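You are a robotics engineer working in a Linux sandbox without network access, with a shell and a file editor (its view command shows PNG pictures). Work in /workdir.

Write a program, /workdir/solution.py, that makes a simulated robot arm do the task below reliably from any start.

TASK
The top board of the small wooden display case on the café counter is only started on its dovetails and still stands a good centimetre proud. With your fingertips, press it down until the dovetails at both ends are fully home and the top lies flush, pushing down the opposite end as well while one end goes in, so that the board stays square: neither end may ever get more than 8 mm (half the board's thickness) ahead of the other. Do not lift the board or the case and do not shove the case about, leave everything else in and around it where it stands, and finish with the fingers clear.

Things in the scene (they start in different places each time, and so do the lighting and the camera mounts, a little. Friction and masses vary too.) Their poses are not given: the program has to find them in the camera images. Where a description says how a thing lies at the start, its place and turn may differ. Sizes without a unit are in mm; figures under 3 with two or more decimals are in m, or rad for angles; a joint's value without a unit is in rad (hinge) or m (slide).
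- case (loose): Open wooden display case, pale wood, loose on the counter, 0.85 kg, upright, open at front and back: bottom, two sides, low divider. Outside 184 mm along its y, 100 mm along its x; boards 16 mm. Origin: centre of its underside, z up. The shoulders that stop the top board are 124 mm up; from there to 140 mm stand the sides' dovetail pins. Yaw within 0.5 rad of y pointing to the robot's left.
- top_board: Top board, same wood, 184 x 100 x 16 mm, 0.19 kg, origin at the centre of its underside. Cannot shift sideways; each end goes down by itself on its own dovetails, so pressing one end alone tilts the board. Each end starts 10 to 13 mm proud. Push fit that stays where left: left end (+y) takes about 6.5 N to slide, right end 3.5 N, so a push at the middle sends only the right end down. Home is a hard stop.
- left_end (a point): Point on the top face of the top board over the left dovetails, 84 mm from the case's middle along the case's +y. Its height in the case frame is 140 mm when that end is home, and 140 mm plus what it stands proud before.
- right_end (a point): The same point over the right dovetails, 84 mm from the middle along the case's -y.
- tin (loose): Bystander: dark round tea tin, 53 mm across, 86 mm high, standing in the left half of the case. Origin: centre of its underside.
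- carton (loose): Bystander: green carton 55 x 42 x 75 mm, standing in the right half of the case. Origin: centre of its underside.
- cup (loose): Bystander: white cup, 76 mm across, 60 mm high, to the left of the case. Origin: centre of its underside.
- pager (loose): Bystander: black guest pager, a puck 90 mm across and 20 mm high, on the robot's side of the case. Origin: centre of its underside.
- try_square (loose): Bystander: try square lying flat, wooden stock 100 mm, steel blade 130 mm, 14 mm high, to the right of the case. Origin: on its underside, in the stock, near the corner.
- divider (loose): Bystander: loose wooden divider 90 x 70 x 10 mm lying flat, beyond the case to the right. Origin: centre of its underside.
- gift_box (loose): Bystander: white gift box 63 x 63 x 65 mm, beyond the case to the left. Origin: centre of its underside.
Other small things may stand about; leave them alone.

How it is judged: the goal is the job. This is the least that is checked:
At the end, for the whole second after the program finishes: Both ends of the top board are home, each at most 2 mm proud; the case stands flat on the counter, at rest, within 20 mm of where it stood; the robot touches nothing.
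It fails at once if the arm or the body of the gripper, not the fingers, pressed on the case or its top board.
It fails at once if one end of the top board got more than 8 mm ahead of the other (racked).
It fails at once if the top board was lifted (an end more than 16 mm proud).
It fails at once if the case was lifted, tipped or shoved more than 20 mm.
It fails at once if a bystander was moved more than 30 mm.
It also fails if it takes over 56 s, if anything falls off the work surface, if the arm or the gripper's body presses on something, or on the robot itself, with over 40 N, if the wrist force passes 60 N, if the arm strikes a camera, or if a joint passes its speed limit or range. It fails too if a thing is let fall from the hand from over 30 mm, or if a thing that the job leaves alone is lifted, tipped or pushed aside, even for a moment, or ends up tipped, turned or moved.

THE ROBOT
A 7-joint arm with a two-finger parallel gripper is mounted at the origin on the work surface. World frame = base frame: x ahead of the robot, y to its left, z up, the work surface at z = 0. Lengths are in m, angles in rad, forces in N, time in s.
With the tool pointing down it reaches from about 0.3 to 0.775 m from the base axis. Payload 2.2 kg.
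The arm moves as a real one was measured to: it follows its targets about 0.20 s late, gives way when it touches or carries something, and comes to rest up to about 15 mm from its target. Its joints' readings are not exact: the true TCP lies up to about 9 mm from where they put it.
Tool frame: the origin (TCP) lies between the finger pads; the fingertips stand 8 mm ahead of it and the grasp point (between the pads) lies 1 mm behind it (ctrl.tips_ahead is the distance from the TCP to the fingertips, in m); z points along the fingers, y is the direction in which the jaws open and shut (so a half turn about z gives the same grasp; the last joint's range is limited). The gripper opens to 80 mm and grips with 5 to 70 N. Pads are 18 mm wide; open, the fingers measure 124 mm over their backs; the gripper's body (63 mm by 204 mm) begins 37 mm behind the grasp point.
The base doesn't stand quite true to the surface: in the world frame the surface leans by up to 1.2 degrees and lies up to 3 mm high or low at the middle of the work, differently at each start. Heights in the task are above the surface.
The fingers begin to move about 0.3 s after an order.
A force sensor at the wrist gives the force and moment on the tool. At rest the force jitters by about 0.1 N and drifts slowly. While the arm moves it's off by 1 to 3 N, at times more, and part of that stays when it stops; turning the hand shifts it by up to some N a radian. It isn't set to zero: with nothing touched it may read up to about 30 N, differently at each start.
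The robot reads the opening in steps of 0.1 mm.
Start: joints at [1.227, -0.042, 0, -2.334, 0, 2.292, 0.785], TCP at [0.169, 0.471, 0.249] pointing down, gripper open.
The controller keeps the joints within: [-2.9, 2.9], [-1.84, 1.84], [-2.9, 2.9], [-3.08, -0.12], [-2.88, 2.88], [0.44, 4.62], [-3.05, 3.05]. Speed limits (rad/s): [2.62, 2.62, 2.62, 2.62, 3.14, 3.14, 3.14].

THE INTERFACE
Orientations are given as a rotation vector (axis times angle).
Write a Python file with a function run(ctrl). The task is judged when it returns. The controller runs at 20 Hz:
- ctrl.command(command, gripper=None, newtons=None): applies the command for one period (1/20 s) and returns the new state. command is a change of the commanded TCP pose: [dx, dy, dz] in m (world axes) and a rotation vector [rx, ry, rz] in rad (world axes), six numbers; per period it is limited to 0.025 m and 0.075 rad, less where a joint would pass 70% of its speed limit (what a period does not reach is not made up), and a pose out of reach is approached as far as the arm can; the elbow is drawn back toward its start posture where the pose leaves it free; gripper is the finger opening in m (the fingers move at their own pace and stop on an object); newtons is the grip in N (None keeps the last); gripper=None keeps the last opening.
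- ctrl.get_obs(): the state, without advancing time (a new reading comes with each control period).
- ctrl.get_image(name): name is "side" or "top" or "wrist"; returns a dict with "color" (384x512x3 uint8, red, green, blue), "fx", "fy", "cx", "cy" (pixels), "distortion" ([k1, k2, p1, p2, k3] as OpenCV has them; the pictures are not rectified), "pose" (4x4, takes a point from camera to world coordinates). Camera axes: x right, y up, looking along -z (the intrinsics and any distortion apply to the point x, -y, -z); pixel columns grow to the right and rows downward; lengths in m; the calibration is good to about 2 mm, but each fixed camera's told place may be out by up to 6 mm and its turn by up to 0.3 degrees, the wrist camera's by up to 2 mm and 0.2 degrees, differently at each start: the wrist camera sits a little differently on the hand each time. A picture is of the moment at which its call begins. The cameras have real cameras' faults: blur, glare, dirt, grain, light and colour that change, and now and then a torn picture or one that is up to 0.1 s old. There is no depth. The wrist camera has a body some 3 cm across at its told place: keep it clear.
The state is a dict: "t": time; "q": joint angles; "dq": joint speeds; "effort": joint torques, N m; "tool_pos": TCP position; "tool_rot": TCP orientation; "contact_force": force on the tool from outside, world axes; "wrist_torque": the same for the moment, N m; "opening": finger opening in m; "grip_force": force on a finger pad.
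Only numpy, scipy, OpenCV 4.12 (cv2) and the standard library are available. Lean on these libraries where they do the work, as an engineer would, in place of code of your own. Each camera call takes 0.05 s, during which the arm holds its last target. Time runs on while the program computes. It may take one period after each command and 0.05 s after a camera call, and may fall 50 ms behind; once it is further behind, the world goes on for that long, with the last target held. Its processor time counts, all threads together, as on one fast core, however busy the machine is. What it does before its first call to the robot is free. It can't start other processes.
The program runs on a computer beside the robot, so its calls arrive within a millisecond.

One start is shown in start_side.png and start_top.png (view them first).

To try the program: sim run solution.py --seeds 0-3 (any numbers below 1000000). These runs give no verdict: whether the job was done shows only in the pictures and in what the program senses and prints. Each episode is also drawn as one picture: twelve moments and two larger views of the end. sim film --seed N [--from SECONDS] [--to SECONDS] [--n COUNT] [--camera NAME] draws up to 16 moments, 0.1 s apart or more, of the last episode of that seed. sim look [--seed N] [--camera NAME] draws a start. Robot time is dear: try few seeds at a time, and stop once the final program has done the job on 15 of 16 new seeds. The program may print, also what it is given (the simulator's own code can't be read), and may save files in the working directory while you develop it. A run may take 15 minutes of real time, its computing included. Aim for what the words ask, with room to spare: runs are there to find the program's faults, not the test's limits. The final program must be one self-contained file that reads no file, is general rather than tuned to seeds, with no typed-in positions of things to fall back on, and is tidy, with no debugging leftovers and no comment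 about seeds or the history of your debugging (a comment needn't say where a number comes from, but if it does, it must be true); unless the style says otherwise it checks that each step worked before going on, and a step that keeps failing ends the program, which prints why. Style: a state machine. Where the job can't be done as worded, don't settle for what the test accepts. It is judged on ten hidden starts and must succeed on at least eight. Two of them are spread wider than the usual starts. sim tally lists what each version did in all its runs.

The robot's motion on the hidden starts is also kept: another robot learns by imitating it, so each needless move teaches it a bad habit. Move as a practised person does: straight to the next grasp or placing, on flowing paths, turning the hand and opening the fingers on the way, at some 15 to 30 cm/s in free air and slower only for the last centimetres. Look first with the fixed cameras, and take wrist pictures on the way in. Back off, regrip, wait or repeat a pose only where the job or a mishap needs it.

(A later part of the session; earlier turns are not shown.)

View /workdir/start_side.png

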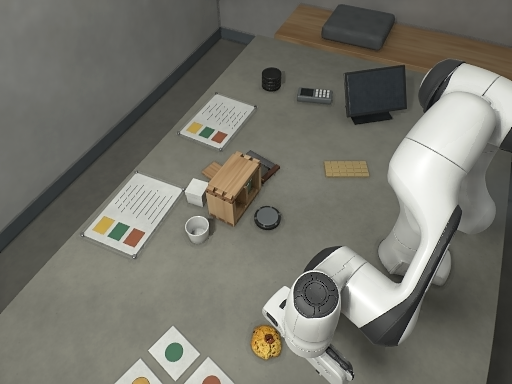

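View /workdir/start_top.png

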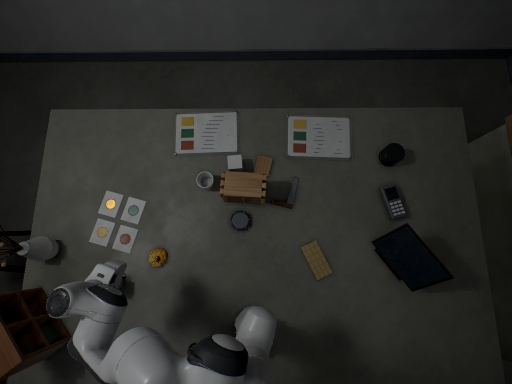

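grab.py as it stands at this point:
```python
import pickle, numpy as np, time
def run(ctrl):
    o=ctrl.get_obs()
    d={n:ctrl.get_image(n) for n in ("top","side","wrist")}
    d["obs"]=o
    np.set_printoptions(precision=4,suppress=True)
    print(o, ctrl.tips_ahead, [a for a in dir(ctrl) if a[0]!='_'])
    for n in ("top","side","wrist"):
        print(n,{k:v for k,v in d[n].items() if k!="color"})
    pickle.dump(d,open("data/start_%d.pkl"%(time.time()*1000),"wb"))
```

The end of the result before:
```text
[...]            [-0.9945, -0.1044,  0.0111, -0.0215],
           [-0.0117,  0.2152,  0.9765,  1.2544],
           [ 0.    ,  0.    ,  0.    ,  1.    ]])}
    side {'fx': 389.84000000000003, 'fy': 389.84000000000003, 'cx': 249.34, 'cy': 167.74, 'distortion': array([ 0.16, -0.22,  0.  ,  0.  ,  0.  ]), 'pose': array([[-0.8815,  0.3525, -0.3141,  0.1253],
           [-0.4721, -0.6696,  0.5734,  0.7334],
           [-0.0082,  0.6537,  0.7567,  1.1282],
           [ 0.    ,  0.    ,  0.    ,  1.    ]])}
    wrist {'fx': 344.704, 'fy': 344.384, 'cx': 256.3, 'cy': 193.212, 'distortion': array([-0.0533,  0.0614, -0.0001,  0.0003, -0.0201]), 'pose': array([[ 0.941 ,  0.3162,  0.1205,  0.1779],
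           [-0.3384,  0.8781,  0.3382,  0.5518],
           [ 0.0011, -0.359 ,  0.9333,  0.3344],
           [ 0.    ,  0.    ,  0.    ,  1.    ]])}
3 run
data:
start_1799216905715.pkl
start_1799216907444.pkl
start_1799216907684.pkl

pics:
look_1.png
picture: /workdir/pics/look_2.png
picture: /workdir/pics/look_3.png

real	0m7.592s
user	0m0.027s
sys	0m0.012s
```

```bash
cd /workdir; ls -la pics . | head -40; for s in $(seq 5 16); do sim look --seed $s --camera top; done; python3 -c "
import cv2;print(cv2.imread('pics/look_3.png').shape,cv2.imread('pics/look_5.png').shape)"
```

View /workdir/pics/look_3.png

```text
.:
total 420
drwxr-xr-x  4 agent agent   4096 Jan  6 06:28 .
drwxr-xr-x 23 root  root    4096 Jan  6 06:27 ..
drwxr-xr-x  2 agent agent   4096 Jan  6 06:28 data
-rw-r--r--  1 agent agent    429 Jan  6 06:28 grab.py
drwxr-xr-x  2 agent agent   4096 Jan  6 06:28 pics
-rw-r--r--  1 agent agent 218249 Jan  1  1970 start_side.png
-rw-r--r--  1 agent agent 186335 Jan  1  1970 start_top.png

pics:
total 868
drwxr-xr-x 2 agent agent   4096 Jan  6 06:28 .
drwxr-xr-x 4 agent agent   4096 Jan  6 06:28 ..
-rw-r--r-- 1 agent agent 219326 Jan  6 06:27 look_1.png
-rw-r--r-- 1 agent agent 264297 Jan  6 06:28 look_2.png
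-rw-r--r-- 1 agent agent 391231 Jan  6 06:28 look_3.png
picture: /workdir/pics/look_4.png
picture: /workdir/pics/look_5.png
picture: /workdir/pics/look_6.png
picture: /workdir/pics/look_7.png
picture: /workdir/pics/look_8.png
picture: /workdir/pics/look_9.png
picture: /workdir/pics/look_10.png
picture: /workdir/pics/look_11.png
picture: /workdir/pics/look_12.png
picture: /workdir/pics/look_13.png
picture: /workdir/pics/look_14.png
picture: /workdir/pics/look_15.png
(384, 512, 3) (384, 512, 3)
```

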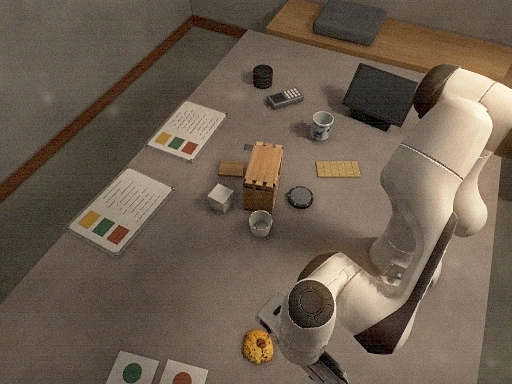

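```bash
cd /workdir; python3 -c "
import cv2,numpy as np
ims=[cv2.imread('pics/look_%d.png'%i) for i in range(4,16)]
cv2.imwrite('m.png',np.vstack([np.hstack(ims[i*3:i*3+3]) for i in range(4)]))"
```

View /workdir/m.png

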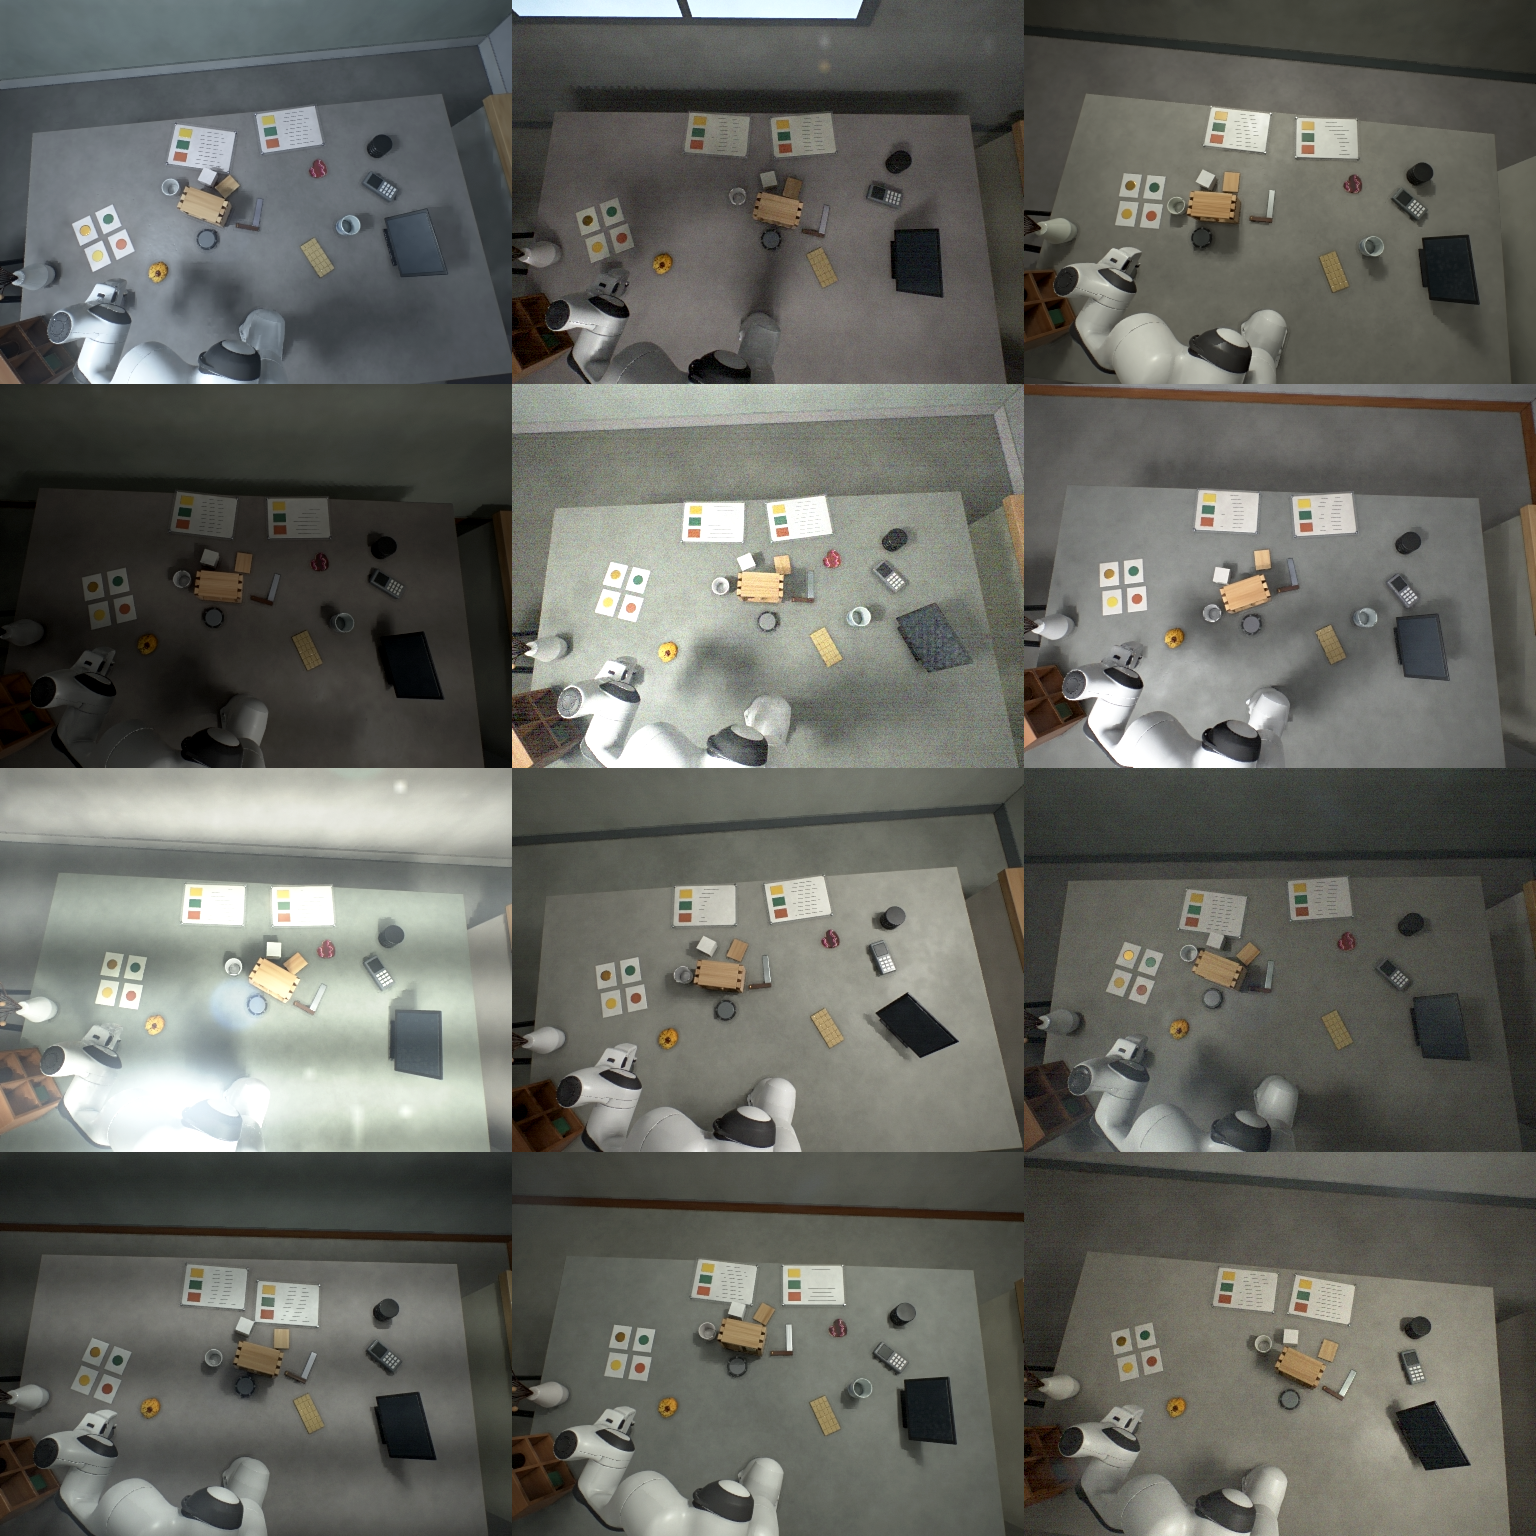

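```bash
cd /workdir; cat > grab.py <<'E'
import pickle, time
def run(ctrl):
    d={n:ctrl.get_image(n) for n in ("top","side")}
    d["obs"]=ctrl.get_obs()
    pickle.dump(d,open("data/start_%d.pkl"%(time.time()*1e6),"wb"))
E
sim run grab.py --seeds 5-13 | grep -c ran; ls data
cat > v.py <<'E'
import pickle,glob,cv2,numpy as np
from scipy.spatial.transform import Rotation as R
def project(im,P):
    T=im["pose"]; c=(P-T[:3,3])@T[:3,:3]
    x=c[...,0]/-c[...,2]; y=c[...,1]/c[...,2]
    k1,k2,p1,p2,k3=im["distortion"]; r=x*x+y*y; f=1+r*(k1+r*(k2+r*k3))
    return np.stack([im["fx"]*(x*f+2*p1*x*y+p2*(r+2*x*x))+im["cx"],im["fy"]*(y*f+p1*(r+2*y*y)+2*p2*x*y)+im["cy"]],-1)
X,Y=np.meshgrid(np.arange(.8,.25,-.002),np.arange(.3,-.3,-.002),indexing='ij')
P=np.stack([X,Y,0*X+.151],-1)
out=[]
for f in sorted(glob.glob('data/start*')):
    d=pickle.load(open(f,'rb'))
    out.append(np.hstack([cv2.remap(d[n]['color'],project(d[n],P).astype('f4'),None,cv2.INTER_CUBIC) for n in('top','side')]))
    if 'wrist' in d:
        o=d['obs'];T=np.eye(4);T[:3,:3]=R.from_rotvec(o['tool_rot']).as_matrix();T[:3,3]=o['tool_pos'];print((np.linalg.inv(T)@d['wrist']['pose']).round(4))
cv2.imwrite('m.png',np.vstack([np.hstack(out[i*3:i*3+3]) for i in range(4)])[...,::-1])
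E
python3 v.py
```

View /workdir/m.png

```text
9
start_1799216905715.pkl
start_1799216907444.pkl
start_1799216907684.pkl
start_1799217008203943.pkl
start_1799217008679119.pkl
start_1799217008763175.pkl
start_1799217008992207.pkl
start_1799217016006049.pkl
start_1799217018006255.pkl
start_1799217018145531.pkl
start_1799217018155998.pkl
start_1799217020486467.pkl
[[-1.400e-03  9.331e-01  3.597e-01  7.940e-02]
 [ 1.000e+00  1.700e-03 -5.000e-04 -1.850e-02]
 [-1.100e-03  3.597e-01 -9.331e-01 -8.470e-02]
 [ 0.000e+00  0.000e+00  0.000e+00  1.000e+00]]
[[-1.400e-03  9.331e-01  3.597e-01  7.940e-02]
 [ 1.000e+00  1.700e-03 -5.000e-04 -1.850e-02]
 [-1.100e-03  3.597e-01 -9.331e-01 -8.470e-02]
 [ 0.000e+00  0.000e+00  0.000e+00  1.000e+00]]
[[-1.400e-03  9.331e-01  3.597e-01  7.940e-02]
 [ 1.000e+00  1.700e-03 -5.000e-04 -1.850e-02]
 [-1.100e-03  3.597e-01 -9.331e-01 -8.470e-02]
 [ 0.000e+00  0.000e+00  0.000e+00  1.000e+00]]
```

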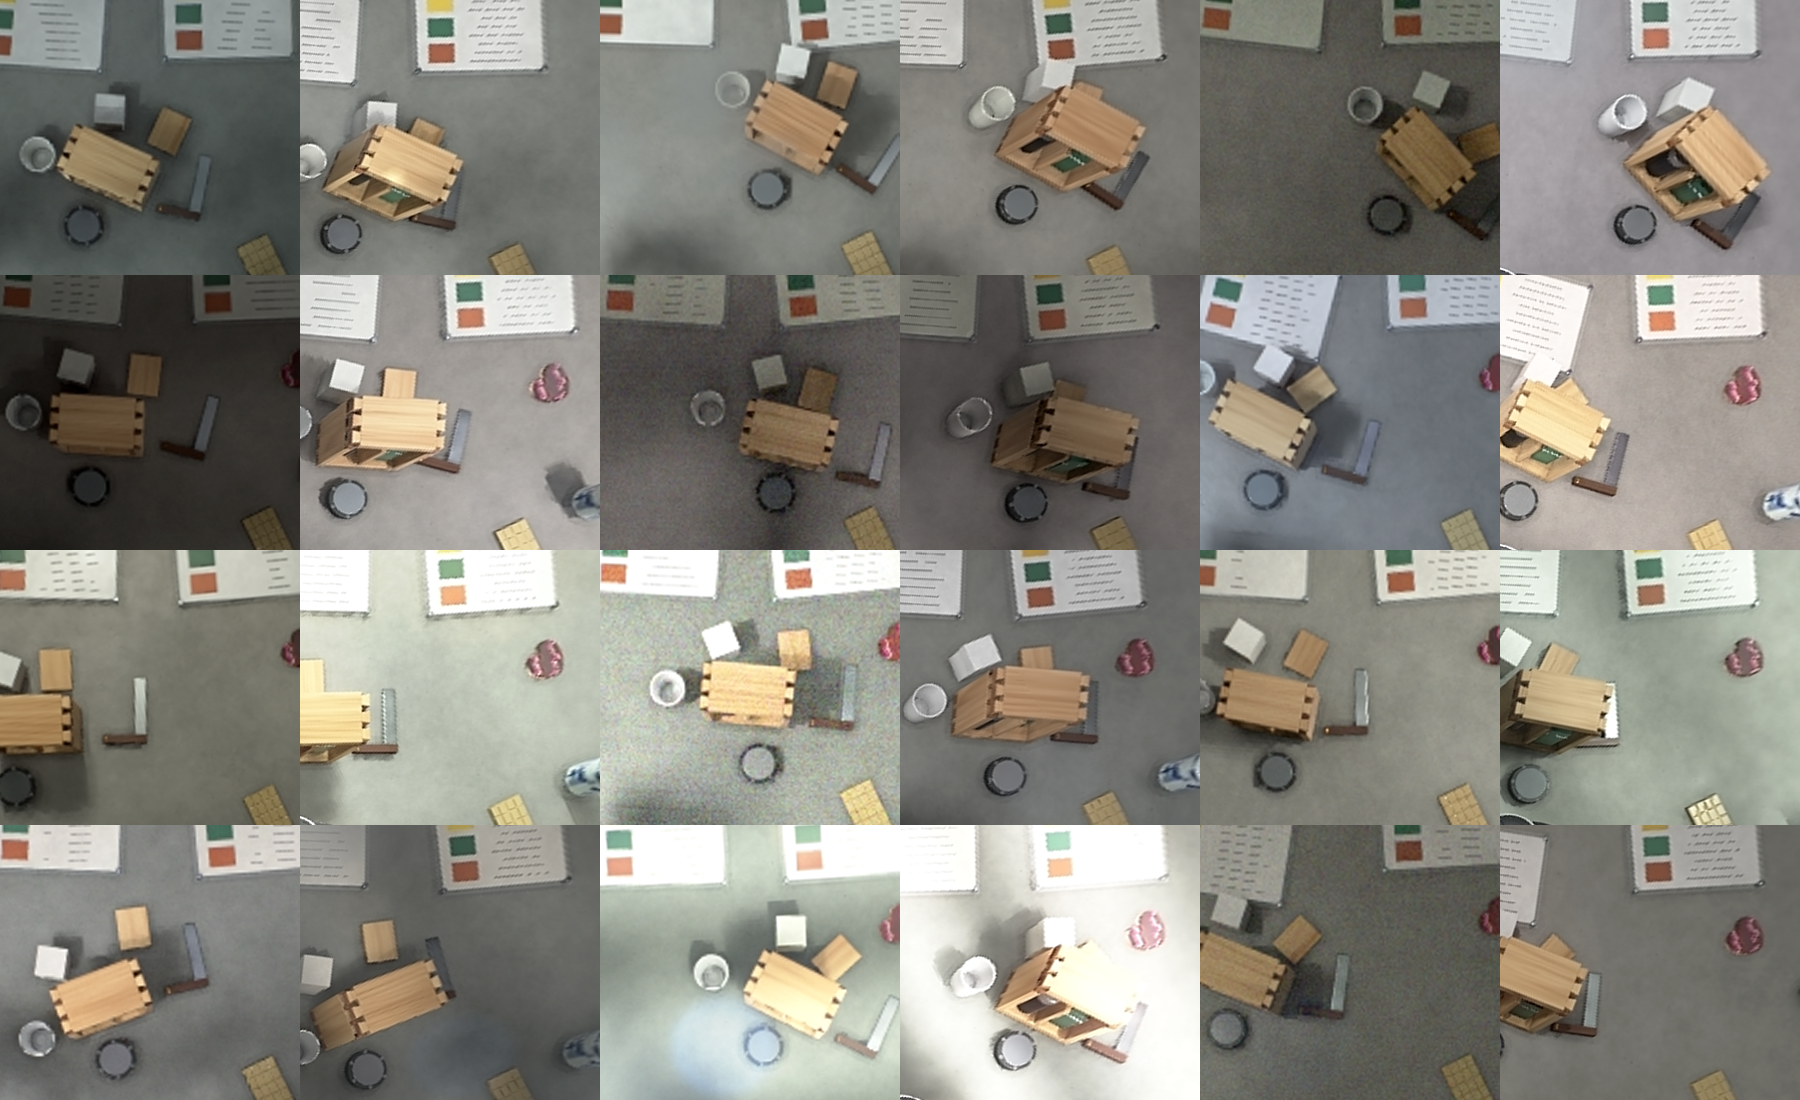

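```bash
cd /workdir; cat > coarse.py <<'E'
import cv2, numpy as np
from scipy.spatial.transform import Rotation as R
def project(im,P):
    T=im["pose"]; c=(P-T[:3,3])@T[:3,:3]
    x=c[...,0]/-c[...,2]; y=c[...,1]/c[...,2]
    k1,k2,p1,p2,k3=im["distortion"]; r=x*x+y*y; f=1+r*(k1+r*(k2+r*k3))
    return np.stack([im["fx"]*(x*f+2*p1*x*y+p2*(r+2*x*x))+im["cx"],im["fy"]*(y*f+p1*(r+2*y*y)+2*p2*x*y)+im["cy"]],-1)
S=.004
xs=np.arange(.22,.88,S); ys=np.arange(-.52,.52,S)
X,Y=np.meshgrid(xs,ys,indexing='ij'); P=np.stack([X,Y,0*X+.151],-1)
def wood(im):
    c=cv2.remap(cv2.GaussianBlur(im['color'],(0,0),.7),project(im,P).astype('f4'),None,cv2.INTER_LINEAR).astype('f4')
    l=np.log(c+6); w=l[...,0]-l[...,2]; w-=np.median(w[c.sum(-1)>0])
    return np.clip(w/.35,0,1)
def coarse(ims):
    w=[wood(i) for i in ims]; m=(np.minimum(*w)+ (w[0]+w[1])/2)/2
    g=np.arange(-32,33)*S; u,v=np.meshgrid(g,g,indexing='ij'); best=(-9,)
    for a in np.arange(-.7,.71,.05):
        d=np.maximum(abs(u*np.cos(a)+v*np.sin(a))-.05,abs(-u*np.sin(a)+v*np.cos(a))-.092)
        i=np.clip(.5-d/S,0,1); o=np.clip(.5-(d-.02)/S,0,1)-i
        s=cv2.filter2D(m,-1,(i/i.sum()-o/o.sum()).astype('f4'))
        k=np.unravel_index(s.argmax(),s.shape)
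        best=max(best,(s[k],xs[k[0]],ys[k[1]],a))
    return best
E
cat coarse.py > probe.py; cat >> probe.py <<'E'
import pickle,time
def run(ctrl):
    ims=[ctrl.get_image(n) for n in('top','side')]
    s,x,y,a=coarse(ims); print(s,x,y,a)
    o=ctrl.get_obs(); st=dict(p=o['tool_pos'].copy(),r=R.from_rotvec(o['tool_rot'])); log=[]; pics=[]
    def go(p,r,ph):
        o=ctrl.command(np.r_[p-st['p'],(r*st['r'].inv()).as_rotvec()]); st['p']=p.copy(); st['r']=r
        log.append(dict(o,cp=p.copy(),cr=r.as_rotvec(),ph=ph)); return o
    p0=st['p'];r0=st['r']; r1=R.from_euler('z',a)*R.from_euler('x',np.pi); p1=np.array([x,y,.25])
    for k in range(1,51):
        t=k/50;t=t*t*(3-2*t); go(p0+(p1-p0)*t,R.from_rotvec((r1*r0.inv()).as_rotvec()*t)*r0,0)
        if k>30 and k%5==0: pics.append(ctrl.get_image('wrist'))
    for k in range(12): o=go(p1,r1,1)
    pics.append(ctrl.get_image('wrist'))
    p=p1.copy()
    for k in range(20):
        p[2]-=.003; p[:2]+=.1*(p1-o['tool_pos'])[:2]; o=go(p,r1,2)
        if k%5==4: pics.append(ctrl.get_image('wrist'))
    for k in range(8): o=go(p,r1,3)
    f0=o['contact_force']
    for k in range(200):
        p[2]-=.0008; o=go(p,r1,4)
        if (o['contact_force']-f0)[2]>25: break
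    for k in range(15): o=go(p,r1,5)
    pics.append(ctrl.get_image('wrist'))
    for k in range(30): p[2]+=.004; o=go(p,r1,6)
    for k in range(10): o=go(p,r1,7)
    pics.append(ctrl.get_image('wrist'))
    pickle.dump(dict(log=log,pics=pics,ims=ims,c=(x,y,a)),open('data/probe_%d.pkl'%(time.time()*1e6),'wb'))
E
python3 -c "
from coarse import *
import pickle,glob,time
for f in sorted(glob.glob('data/start*')):
    d=pickle.load(open(f,'rb'));t=time.process_time();print(np.round(coarse([d['top'],d['side']]),3),time.process_time()-t)
"; sim run probe.py --seeds 0
```

```text
[ 0.524  0.472  0.084 -0.45 ] 0.357597688
[ 0.558  0.548 -0.092 -0.7  ] 0.27760138600000017
[ 0.49   0.496 -0.152 -0.7  ] 0.33075006699999987
[ 0.371  0.512  0.088 -0.7  ] 0.30905158700000035
[ 0.545  0.484 -0.076 -0.2  ] 0.36201873799999973
[ 0.508  0.508  0.184 -0.5  ] 0.3073306279999999
[ 0.479  0.444  0.256 -0.1  ] 0.3060075859999998
[ 0.547  0.512  0.012 -0.15 ] 0.3151158449999998
[ 0.569  0.496  0.176 -0.25 ] 0.3105165740000002
[0.679 0.46  0.104 0.35 ] 0.306409613
[ 0.147  0.476 -0.02   0.7  ] 0.31069245000000034
[ 0.634  0.508  0.228 -0.4  ] 0.30692150500000004
seed 0: ran (14.02 s, 0.12 s of it while the program computed)
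  peaks (forces smoothed over 0.04 s; joint_speed as a share of its limit): {'wrist_N': 29.04, 'joint_speed': 0.26}
  printed:
    0.55757797 0.5480000000000003 -0.09199999999999964 -0.7
seed 0 drawn, picture: /workdir/pics/film_13_0.png
1 run
```

View /workdir/pics/film_13_0.png

```bash
cd /workdir; cat > pl.py <<'E'
import pickle,glob,cv2,numpy as np,sys
from scipy.spatial.transform import Rotation as R
np.set_printoptions(precision=1,suppress=True,linewidth=200)
d=pickle.load(open(sorted(glob.glob('data/probe*'))[-1],'rb'))
L=d['log']; ref=[l for l in L if l['ph']==3][-1]
for l in L[::2]:
    r=R.from_rotvec(l['tool_rot']); e=(r*R.from_rotvec(l['cr']).inv()).as_rotvec()
    print('%.2f'%l['t'],l['ph'],l['tool_pos']*1e3,(l['tool_pos']-l['cp'])*1e3,e*1e3,l['contact_force']-ref['contact_force'],(l['wrist_torque']-ref['wrist_torque'])*100,round(l['opening']*1e3,1))
p=[x['color'] for x in d['pics']]; p+=[p[0]*0]*(12-len(p))
cv2.imwrite('m.png',np.vstack([np.hstack(p[i*3:i*3+3]) for i in range(4)])[...,::-1])
E
python3 pl.py
```

View /workdir/m.png

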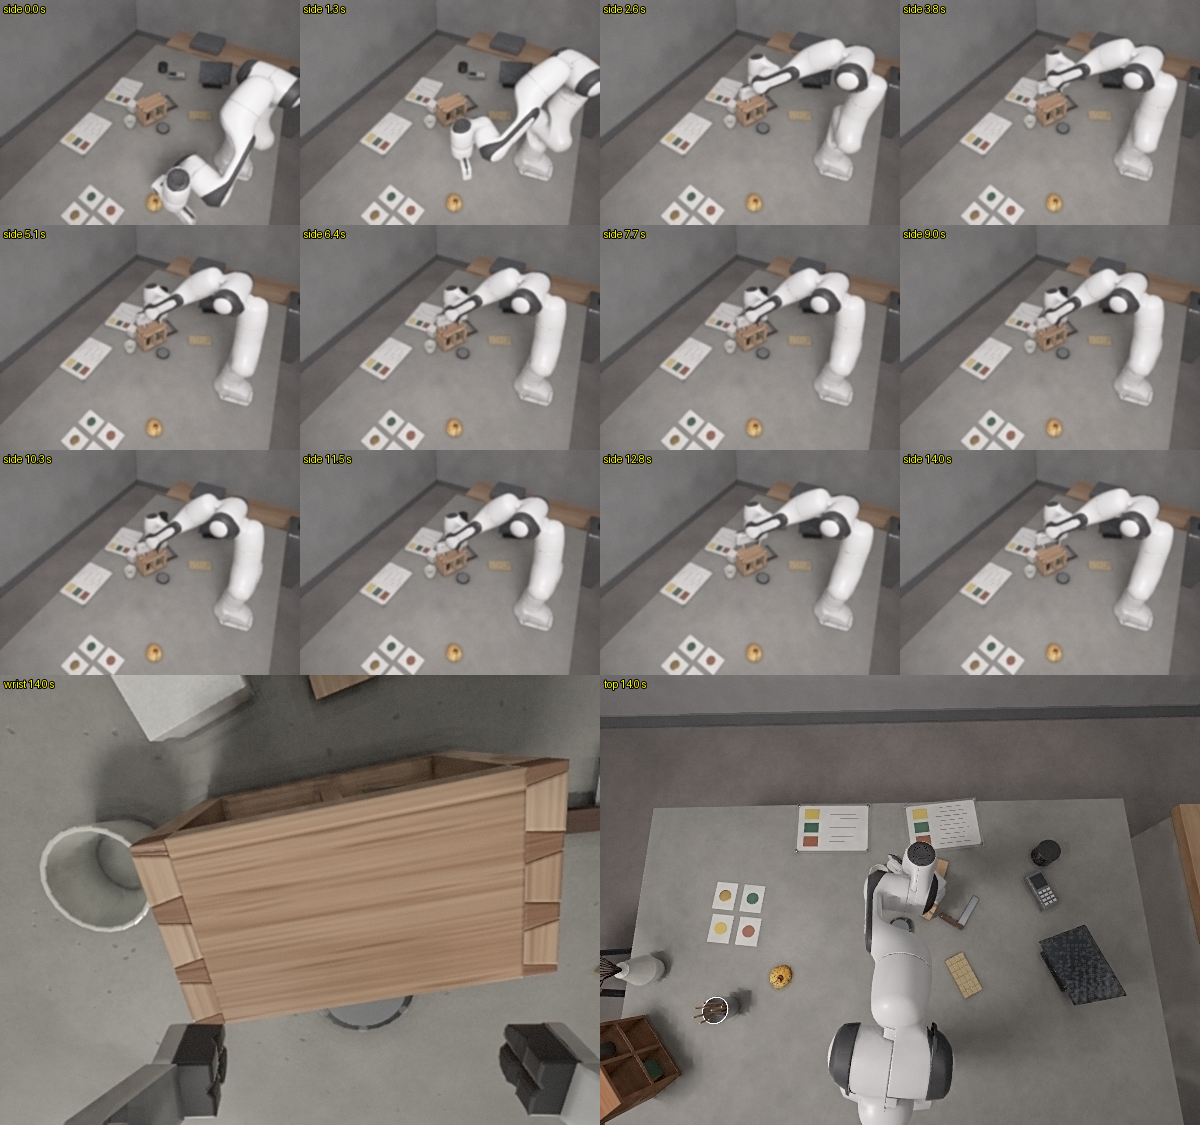

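```text
0.28 0 [168.6 470.9 249.6] [-0.4  0.7 -0. ] [0.  0.  2.3] [-0.7  2.9  0.2] [  9.2 -13.9 -12.2] 80.5
0.38 0 [168.6 470.9 249.6] [-3.9  5.8 -0. ] [ 0. -0. 20.] [-0.9  2.9  0.4] [  8.4 -14.5 -12.6] 80.5
0.47 0 [169.5 470.3 249.4] [-9.7 15.2 -0.3] [-0.5  0.2 51.8] [-1.1  3.  -0. ] [ 12.4  -8.3 -11.7] 80.5
0.57 0 [173.7 467.  247.7] [-15.1  26.1  -1.9] [-4.   2.  86.4] [-2.5  4.7 -0.9] [ 17.6  -7.4 -11.2] 80.5
0.68 0 [181.9 459.  245.3] [-19.2  36.3  -4.4] [ -9.7   5.4 115.6] [-3.1  4.3  0.4] [ 18.7  -9.2 -11.8] 80.5
0.78 0 [193.6 446.  243.5] [-22.   44.9  -6.2] [-14.7   9.9 140.2] [-3.   4.1  1.2] [ 18.7 -10.  -11.1] 80.5
0.88 0 [208.1 428.4 242.8] [-24.1  51.9  -6.8] [-17.1  15.2 160.7] [-1.3  3.3 -1.1] [ 18.  -12.8 -11.5] 80.5
0.97 0 [224.4 406.8 243.1] [-26.1  57.5  -6.6] [-16.6  21.2 177.6] [-2.8  2.8 -0.7] [ 16.7 -13.  -11.3] 80.5
1.07 0 [242.8 381.4 243.7] [-27.5  61.5  -6. ] [-15.6  24.6 192.5] [-0.8  5.3  0.4] [ 14.1 -13.4 -11.3] 80.5
1.18 0 [262.7 352.9 244.3] [-28.6  64.1  -5.4] [-14.3  25.8 205.2] [-0.2  2.1  0.3] [ 12.1 -15.3 -11.2] 80.5
1.27 0 [283.5 321.8 244.9] [-29.6  65.4  -4.9] [-12.4  26.1 215.3] [-1.4  3.   0. ] [  9.2 -15.3 -11.5] 80.5
1.38 0 [304.9 288.8 245.5] [-30.7  65.7  -4.3] [ -9.5  25.6 222.8] [-0.3  5.2 -1.8] [  7.4 -15.4 -11.3] 80.5
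1.48 0 [326.3 254.5 246.1] [-32.   65.1  -3.8] [ -5.7  24.5 227.7] [0.4 3.1 0.8] [  3.4 -13.4  -9.8] 80.5
1.57 0 [347.5 219.6 246.8] [-33.5  63.8  -3.1] [ -1.4  22.9 229.8] [-0.7  2.9 -0.2] [  1.1 -13.4  -9.1] 80.5
1.68 0 [367.5 184.2 247. ] [-35.9  61.8  -2.9] [  3.1  22.4 229.3] [0.4 1.  0.1] [ -1.  -14.9  -8.8] 80.5
1.77 0 [384.6 148.9 247.1] [-40.7  58.8  -2.8] [ 10.   21.4 226.3] [-0.3  3.6 -1.2] [ -6.3 -11.1  -7.9] 80.5
1.88 0 [401.4 115.1 249.1] [-44.8  56.1  -0.8] [ 18.6  15.6 220.8] [1.1 1.1 0.2] [-7.4 -7.6 -7.6] 80.5
1.98 0 [419.3  82.6 251.8] [-46.8  53.    1.9] [ 21.    7.7 214. ] [ 0.4 -0.1  0.1] [-7.4 -5.5 -6.9] 80.5
2.12 0 [445.4  37.9 254.3] [-39.   35.6   4.4] [ 10.5  -1.1 169.9] [-0.2  0.5  0.7] [-16.6  -8.2  -3.7] 80.5
2.23 0 [459.2  16.5 254.2] [-41.8  38.8   4.2] [  3.   -2.6 180.4] [-0.7  0.7  0.7] [-4.2  1.6 -2.6] 80.5
2.38 0 [481.7 -14.5 254.1] [-33.8  29.4   4.1] [  0.1  -6.7 135.9] [-0.4 -0.1  0.3] [-7.3 -1.8 -4.4] 80.5
2.48 0 [494.9 -33.  253.2] [-32.8  29.    3.2] [ -3.4  -8.8 139.1] [-0.3  1.2 -0.1] [-5.9  1.8 -1.5] 80.5
2.58 0 [507.  -48.8 252.2] [-30.4  27.4   2.2] [ -5.2 -11.7 128.6] [-0.3  0.5  0.5] [-2.2  3.9 -1.3] 80.5
2.73 0 [523.1 -71.  251.1] [-21.   15.1   1.1] [ -9.4 -13.9  88.1] [ 1.5  0.8 -1.4] [-9.1  1.9  0.6] 80.5
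2.83 0 [530.4 -81.4 250. ] [-17.1   9.9  -0. ] [-11.9 -12.   71.4] [0.3 0.9 0.3] [-3.5  4.3 -0.2] 80.5
2.98 1 [538.5 -92.  249. ] [-9.5 -0.  -1. ] [-15.4  -9.3  37.9] [ 0.9 -0.1  0.2] [-3.9  1.2 -0.6] 80.5
3.08 1 [541.4 -94.7 248.3] [-6.6 -2.7 -1.7] [-17.2  -7.4  28.4] [0.9 0.6 0.3] [-2.6  1.9 -0.1] 80.5
3.17 1 [542.9 -94.6 247.7] [-5.1 -2.6 -2.3] [-17.8  -6.1  25. ] [ 0.4  0.2 -0.4] [-1.   4.   0.6] 80.5
3.27 1 [543.6 -93.6 247.4] [-4.4 -1.6 -2.6] [-16.9  -5.7  23.7] [0.5 0.5 0.3] [1.  3.4 1.6] 80.5
3.38 1 [543.8 -92.8 247.4] [-4.2 -0.8 -2.6] [-15.5  -5.8  22.8] [-0.   0.2  0. ] [0.3 5.4 0.5] 80.5
3.48 1 [544.  -92.7 247.3] [-4.  -0.7 -2.7] [-14.2  -6.   22. ] [0.1 0.5 0.1] [0.4 6.2 0.4] 80.5
3.62 2 [544.2 -92.8 247.2] [-4.2 -0.8  0.2] [-12.2  -6.1  20.9] [-0.   0.4 -0.2] [0.4 5.9 0.5] 80.5
3.73 2 [544.1 -92.8 246.9] [-5.  -1.   5.9] [-11.3  -5.8  20.6] [-0.4  0.3  0.2] [-0.8  5.6  0.7] 80.5
3.83 2 [543.9 -92.7 245.1] [-6.1 -1.  10.1] [-10.6  -2.7  20.8] [0.8 0.1 0.6] [-0.3  3.   0.4] 80.5
3.98 2 [542.9 -92.2 238.8] [-7.9 -0.7  9.8] [-10.3   8.9  21.6] [ 0.   0.3 -0. ] [-0.4  2.1  0.1] 80.5
4.08 2 [542.8 -92.1 234.2] [-9.1 -0.6 11.2] [-11.   14.5  22.2] [0.5 0.2 0.7] [-0.4  2.1 -0.3] 80.5
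4.22 2 [544.2 -92.1 226.6] [-8.6 -0.7  9.6] [-13.2  16.6  22.9] [ 0.7 -0.2  0.4] [ 1.4 -1.3  0.5] 80.5
4.33 2 [545.1 -92.2 221.5] [-8.5 -0.8 10.5] [-14.1  18.   22.6] [-0.3  0.5 -0.1] [ 0.2  1.4 -0.3] 80.5
4.42 2 [546.1 -92.2 216.7] [-8.1 -0.9 11.7] [-14.5  18.1  22.1] [-0.3  0.5 -0.1] [ 1.  -0.1  0. ] 80.5
4.58 2 [547.5 -92.3 209.1] [-6.9 -0.9 10.1] [-14.9  18.5  21.3] [ 0.3  0.6 -0.5] [ 1.1 -0.1  0.6] 80.5
4.67 2 [548.3 -92.3 204.5] [-6.2 -1.1 11.5] [-15.2  18.9  20.9] [ 0.1 -0.1 -0.1] [ 2.  -0.5  0.1] 80.5
4.83 3 [549.6 -92.3 197.2] [-4.9 -1.1  7.2] [-15.4  18.6  20.4] [ 0.5  0.5 -0.5] [ 1.  -1.6  0.1] 80.5
4.92 3 [550.  -92.5 192.7] [-4.5 -1.2  2.7] [-15.7  20.   20.3] [0.5 0.6 0. ] [ 1.3 -1.2 -0.3] 80.5
5.03 3 [550.1 -92.4 190.2] [-4.3 -1.2  0.2] [-15.2  21.1  20.4] [ 0.2  0.4 -0.4] [ 0.4 -0.6 -0.3] 80.5
5.12 3 [550.2 -92.3 189.6] [-4.3 -1.1 -0.4] [-13.9  21.1  20.3] [-0.2  0.4 -0. ] [ 1.1 -1.3 -0.2] 80.5
5.22 4 [550.3 -92.2 189.5] [-4.2 -1.   0.3] [-12.4  20.4  20.1] [0.3 0.2 0.1] [-0.2 -0.7  0.1] 80.5
5.33 4 [550.3 -92.2 189.3] [-4.1 -0.9  1.7] [-10.9  20.   19.9] [ 0.2  0.4 -0.1] [-0.6 -0.1 -0. ] 80.5
5.42 4 [550.5 -92.1 189.2] [-3.9 -0.8  3.2] [-9.5 19.2 19.8] [0.1 0.4 0.1] [-0.5 -0.4 -0.6] 80.5
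5.53 4 [550.7 -92.  188.8] [-3.7 -0.7  4.4] [-8.3 18.3 19.7] [0.2 0.1 0.4] [-1.5 -1.1 -0.3] 80.5
5.62 4 [551.  -91.9 187.7] [-3.5 -0.6  4.9] [-7.3 17.9 19.7] [-0.   0.6  0.2] [-1.   0.3 -0.4] 80.5
5.72 4 [551.2 -91.8 186.2] [-3.3 -0.6  5. ] [-6.5 17.7 19.6] [ 0.8 -0.1  0.4] [-1.6 -0.6 -0.4] 80.5
5.83 4 [551.4 -91.8 184.4] [-3.  -0.5  4.8] [-5.7 17.8 19.4] [0.4 0.2 0.1] [-0.3 -0.2 -0.1] 80.5
5.92 4 [551.6 -91.7 182.7] [-2.8 -0.5  4.7] [-5.  17.8 19.1] [0.7 0.4 0.6] [-1.7 -0.2 -0.3] 80.5
6.03 4 [551.8 -91.7 181. ] [-2.6 -0.4  4.6] [-4.3 17.8 18.8] [0.3 0.8 0.4] [-0.8 -0.3 -0.3] 80.5
6.12 4 [552.  -91.6 179.4] [-2.4 -0.4  4.6] [-3.5 17.7 18.4] [ 0.2  0.8 -0. ] [-1.6  0.2 -0.4] 80.5
6.22 4 [552.2 -91.5 177.9] [-2.2 -0.3  4.7] [-2.8 17.5 18. ] [ 0.1 -0.1  0. ] [-2.2  0.1 -0.6] 80.5
6.33 4 [552.4 -91.5 176.3] [-2.  -0.2  4.7] [-2.1 17.4 17.7] [0.  0.2 0.5] [-1.8 -0.5 -0.4] 80.5
6.42 4 [552.6 -91.4 174.8] [-1.8 -0.2  4.8] [-1.4 17.3 17.3] [-0.1  0.4 -0.3] [-2.6  0.4 -0.2] 80.5
6.53 4 [552.8 -91.4 173.2] [-1.6 -0.1  4.8] [-0.8 17.2 16.9] [-0.1  0.   0. ] [-2.3 -0.  -0.8] 80.5
6.62 4 [553.  -91.3 171.7] [-1.5 -0.1  4.9] [-0.1 17.1 16.6] [-0.1  0.5  0.3] [-2.5  0.4  0.5] 80.5
6.72 4 [553.2 -91.3 170.1] [-1.3 -0.1  4.9] [ 0.5 17.  16.3] [0.6 0.5 0.3] [-1.  -0.   0.1] 80.5
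6.83 4 [553.3 -91.3 168.5] [-1.1 -0.   4.9] [ 1.1 16.9 15.9] [0.5 0.4 0.1] [-2.8  0.2  0.2] 80.5
6.92 4 [553.5 -91.2 167.3] [-0.9  0.   5.3] [ 1.8 16.5 15.6] [-3.3  1.   5. ] [21.2 57.  12.1] 80.5
7.03 4 [553.5 -91.2 167.2] [-1.   0.   6.8] [ 2.7 16.5 15.4] [-2.9  0.7  5. ] [21.9 54.7 13.2] 80.5
7.12 4 [553.5 -91.2 167.1] [-1.   0.   8.3] [ 3.7 16.4 15.1] [-3.2  0.6  5.6] [22.4 56.1 13.4] 80.5
7.22 4 [553.4 -91.2 167.1] [-1.   0.   9.9] [ 4.6 16.1 14.8] [-3.5  0.8  6.5] [27.1 62.6 16. ] 80.5
7.33 4 [553.4 -91.2 166.9] [-1.   0.  11.3] [ 5.4 15.6 14.6] [-3.2  0.8  6.8] [28.  63.7 15.6] 80.5
7.42 4 [553.4 -91.2 166.6] [-1.   0.1 12.6] [ 6.  14.2 14.4] [-3.4  0.7  6.7] [26.5 57.4 15.2] 80.5
7.53 4 [553.4 -91.1 166.1] [-1.   0.1 13.7] [ 6.4 12.3 14.3] [-2.6  0.7  6.8] [25.3 50.7 13.3] 80.5
7.62 4 [553.4 -91.1 165.8] [-1.   0.2 15. ] [ 6.8 10.7 14.2] [-3.   0.8  7.7] [17.9 63.6 15.5] 80.5
7.72 4 [553.4 -91.  165.6] [-1.1  0.2 16.4] [ 7.3  9.6 14. ] [-3.   0.7  8. ] [15.  62.  19.4] 80.5
7.83 4 [553.3 -91.  165.2] [-1.1  0.2 17.6] [ 7.6  8.1 13.8] [-2.5  0.7  8.1] [12.1 57.7 22. ] 80.5
7.92 4 [553.3 -91.  164.5] [-1.1  0.3 18.5] [ 8.   6.7 13.7] [-2.6  0.9  8.7] [10.5 57.1 23.8] 80.5
8.03 4 [553.4 -90.9 163.4] [-1.1  0.3 19. ] [ 8.3  5.9 13.7] [-2.7  0.3  8.2] [12.5 56.6 26.1] 80.5
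8.12 4 [553.4 -90.8 161.9] [-1.   0.4 19.1] [ 8.6  5.5 13.8] [-2.9  0.5  8.7] [12.3 56.2 26. ] 80.5
8.22 4 [553.4 -90.7 160.3] [-1.   0.5 19.1] [ 8.9  5.4 13.8] [-2.9  0.5  8.9] [12.4 57.5 26.4] 80.5
8.32 4 [553.5 -90.7 158.6] [-1.   0.6 19. ] [ 9.2  5.4 13.8] [-2.8 -0.5  9. ] [12.3 56.7 26.5] 80.5
8.43 4 [553.5 -90.6 157. ] [-0.9  0.6 19. ] [ 9.5  5.4 13.8] [-2.9  0.1  8.8] [12.9 57.5 26.3] 80.5
8.53 4 [553.5 -90.6 155.4] [-0.9  0.7 19. ] [ 9.8  5.4 13.8] [-2.9  0.7  8.4] [12.9 56.6 27.3] 80.5
8.62 4 [553.5 -90.6 153.8] [-0.9  0.7 19. ] [10.1  5.3 13.7] [-5.6 -0.1 13.3] [54.9 94.  25.5] 80.5
8.72 4 [553.6 -90.6 153.8] [-0.9  0.7 20.6] [10.7  4.9 13.5] [-5.   0.7 12.4] [48.5 89.4 22.6] 80.5
8.82 4 [553.6 -90.6 153.7] [-0.9  0.7 22.1] [11.2  4.7 13.3] [-5.4  0.7 12.9] [41.4 99.  25.2] 80.5
8.93 4 [553.6 -90.6 153.7] [-0.9  0.7 23.7] [11.6  4.5 13.2] [-5.7  0.7 14.4] [ 34.3 113.7  28.7] 80.5
9.03 4 [553.6 -90.6 153.6] [-0.8  0.7 25.2] [11.9  4.  13.1] [-5.7  0.8 15.3] [ 24.1 124.2  21.7] 80.5
9.12 4 [553.6 -90.6 153.6] [-0.8  0.7 26.8] [12.2  3.8 13. ] [-6.1  0.9 16.4] [ 14.8 140.8  23.6] 80.5
9.22 4 [553.6 -90.6 153.6] [-0.8  0.7 28.4] [12.5  3.6 12.8] [-6.5  0.7 17.3] [  6.9 154.8  25.1] 80.5
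9.32 4 [553.6 -90.6 153.5] [-0.8  0.7 29.9] [12.8  3.4 12.7] [-6.6  1.1 18.5] [ -0.7 168.   19.4] 80.5
9.43 4 [553.6 -90.6 153.5] [-0.8  0.7 31.5] [12.9  3.1 12.7] [-6.9  1.2 19.7] [ -2.3 181.1  16.6] 80.5
9.53 4 [553.6 -90.6 153.5] [-0.8  0.7 33.1] [12.8  3.  12.7] [-7.4  1.3 20.9] [  0.1 195.2  17.1] 80.5
9.62 4 [553.6 -90.6 153.4] [-0.8  0.7 34.6] [12.7  2.8 12.7] [-8.   1.4 22.5] [  2.2 208.8  17.7] 80.5
9.72 4 [553.6 -90.6 153.4] [-0.8  0.7 36.2] [12.6  2.7 12.8] [-8.9  1.4 23.5] [  4.1 222.5  17.3] 80.5
9.82 4 [553.6 -90.6 153.3] [-0.8  0.7 37.7] [12.5  2.5 12.8] [-9.2  1.4 24.8] [  7.2 236.   17.9] 80.5
9.93 5 [553.6 -90.6 153.3] [-0.8  0.7 38.5] [12.5  2.4 12.8] [-9.7  1.6 26.2] [  9.7 249.9  18.5] 80.5
10.03 5 [553.6 -90.6 153.3] [-0.8  0.7 38.5] [12.4  2.3 12.8] [-10.2   1.6  26.7] [ 12.  256.   19.1] 80.5
10.12 5 [553.6 -90.6 153.3] [-0.8  0.7 38.5] [12.4  2.3 12.8] [-10.3   1.7  27. ] [ 12.9 259.1  18.5] 80.5
10.22 5 [553.6 -90.6 153.3] [-0.8  0.7 38.5] [12.4  2.3 12.8] [-10.4   1.7  27.3] [ 13.7 258.3  18.3] 80.5
10.32 5 [553.6 -90.6 153.3] [-0.8  0.7 38.5] [12.4  2.3 12.8] [-10.4   1.7  27.3] [ 14.4 258.3  18.2] 80.5
10.43 5 [553.6 -90.6 153.3] [-0.8  0.7 38.5] [12.4  2.3 12.8] [-10.2   1.6  27.2] [ 15.  258.3  19.7] 80.5
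10.53 5 [553.6 -90.6 153.3] [-0.8  0.7 38.5] [12.3  2.3 12.8] [-10.4   1.6  27.1] [ 16.  257.7  19.1] 80.5
10.62 5 [553.6 -90.6 153.3] [-0.8  0.7 38.5] [12.3  2.3 12.8] [-10.5   1.7  27.3] [ 16.6 257.5  19.3] 80.5
10.78 6 [553.6 -90.6 153.3] [-0.8  0.7 30.5] [12.3  2.3 12.8] [-10.2   1.6  26.3] [ 16.4 252.   18.1] 80.5
10.88 6 [553.7 -90.6 153.4] [-0.8  0.7 22.6] [12.2  2.  12.5] [-7.4  1.2 21.5] [  3.3 187.9  16.4] 80.5
10.97 6 [553.7 -90.6 153.6] [-0.7  0.7 14.8] [12.   1.8 12.5] [-6.3  0.8 16.8] [ -0.6 161.2  15. ] 80.5
11.07 6 [553.8 -90.6 153.7] [-0.7  0.7  6.9] [11.9  1.6 12.2] [-5.   0.8 12.2] [ -6.4 128.4  12.2] 80.5
11.18 6 [553.8 -90.6 153.9] [-0.6  0.7 -0.9] [11.9  1.3 11.2] [-3.   0.3  7.4] [-17.   78.6   4.8] 80.5
11.28 6 [553.9 -90.6 154. ] [-0.6  0.6 -8.8] [11.9  1.   9.7] [-0.9 -0.1  2.9] [-20.4  28.1   1. ] 80.5
11.38 6 [554.  -90.5 154.4] [ -0.4   0.7 -16.4] [12.1  0.4  8.9] [-0.1 -0.1 -0.4] [-6.7  5.2  0. ] 80.5
11.47 6 [554.8 -90.1 156.3] [  0.3   1.2 -22.5] [12.1 -2.1  8.8] [ 0.3  0.3 -1.8] [-5.4  4.8 -0.4] 80.5
11.57 6 [555.6 -89.6 161.4] [  1.2   1.7 -25.4] [12.8 -3.1  8.9] [ 0.4  0.5 -0.3] [-4.3  3.3 -0.3] 80.5
11.68 6 [556.3 -89.3 169.2] [  1.9   1.9 -25.6] [13.6 -3.9  8.9] [ 0.2 -0.4  0.5] [-5.2  3.9  0. ] 80.5
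11.78 6 [556.8 -89.3 178.1] [  2.4   1.9 -24.7] [14.3 -4.9  8.9] [ 0.2 -0.2  0.5] [-5.4  3.5 -0.8] 80.5
11.88 6 [556.9 -89.4 187.1] [  2.5   1.9 -23.7] [14.8 -5.6  8.9] [-0.4 -0.4 -0.3] [-6.   3.9 -0.1] 80.5
11.97 6 [556.8 -89.4 195.6] [  2.4   1.9 -23.2] [15.2 -6.   9. ] [ 0.7 -0.3 -0.3] [-5.8  5.  -0.1] 80.5
12.07 6 [556.7 -89.4 203.8] [  2.3   1.9 -23. ] [15.6 -6.   9.2] [ 0.7  0.8 -0.3] [-6.1  4.5  0.1] 80.5
12.18 6 [556.6 -89.3 211.7] [  2.2   2.  -23.1] [16.  -6.   9.3] [ 0.5  0.3 -0.6] [-5.1  5.8  0.1] 80.5
12.28 7 [556.6 -89.2 219.5] [  2.2   2.  -15.3] [16.3 -5.9  9.5] [-0.1  1.4 -0. ] [-5.3  6.5 -0.5] 80.5
12.38 7 [556.7 -89.2 225.8] [ 2.2  2.1 -9. ] [16.4 -7.6  9.5] [0.1 0.7 0.2] [-6.   5.1 -0.2] 80.5
12.47 7 [556.4 -89.2 228.6] [ 1.9  2.1 -6.2] [16.3 -8.7  9.4] [-0.   0.7  0.6] [-6.3  5.   0.2] 80.5
12.57 7 [556.2 -89.2 229. ] [ 1.8  2.1 -5.8] [16.3 -8.4  9.4] [ 0.5  0.7 -0.1] [-6.8  5.2  0.6] 80.5
12.68 7 [556.1 -89.2 228.9] [ 1.7  2.  -5.9] [16.3 -7.9  9.5] [0.5 0.5 0. ] [-6.1  4.6  0.6] 80.5
```

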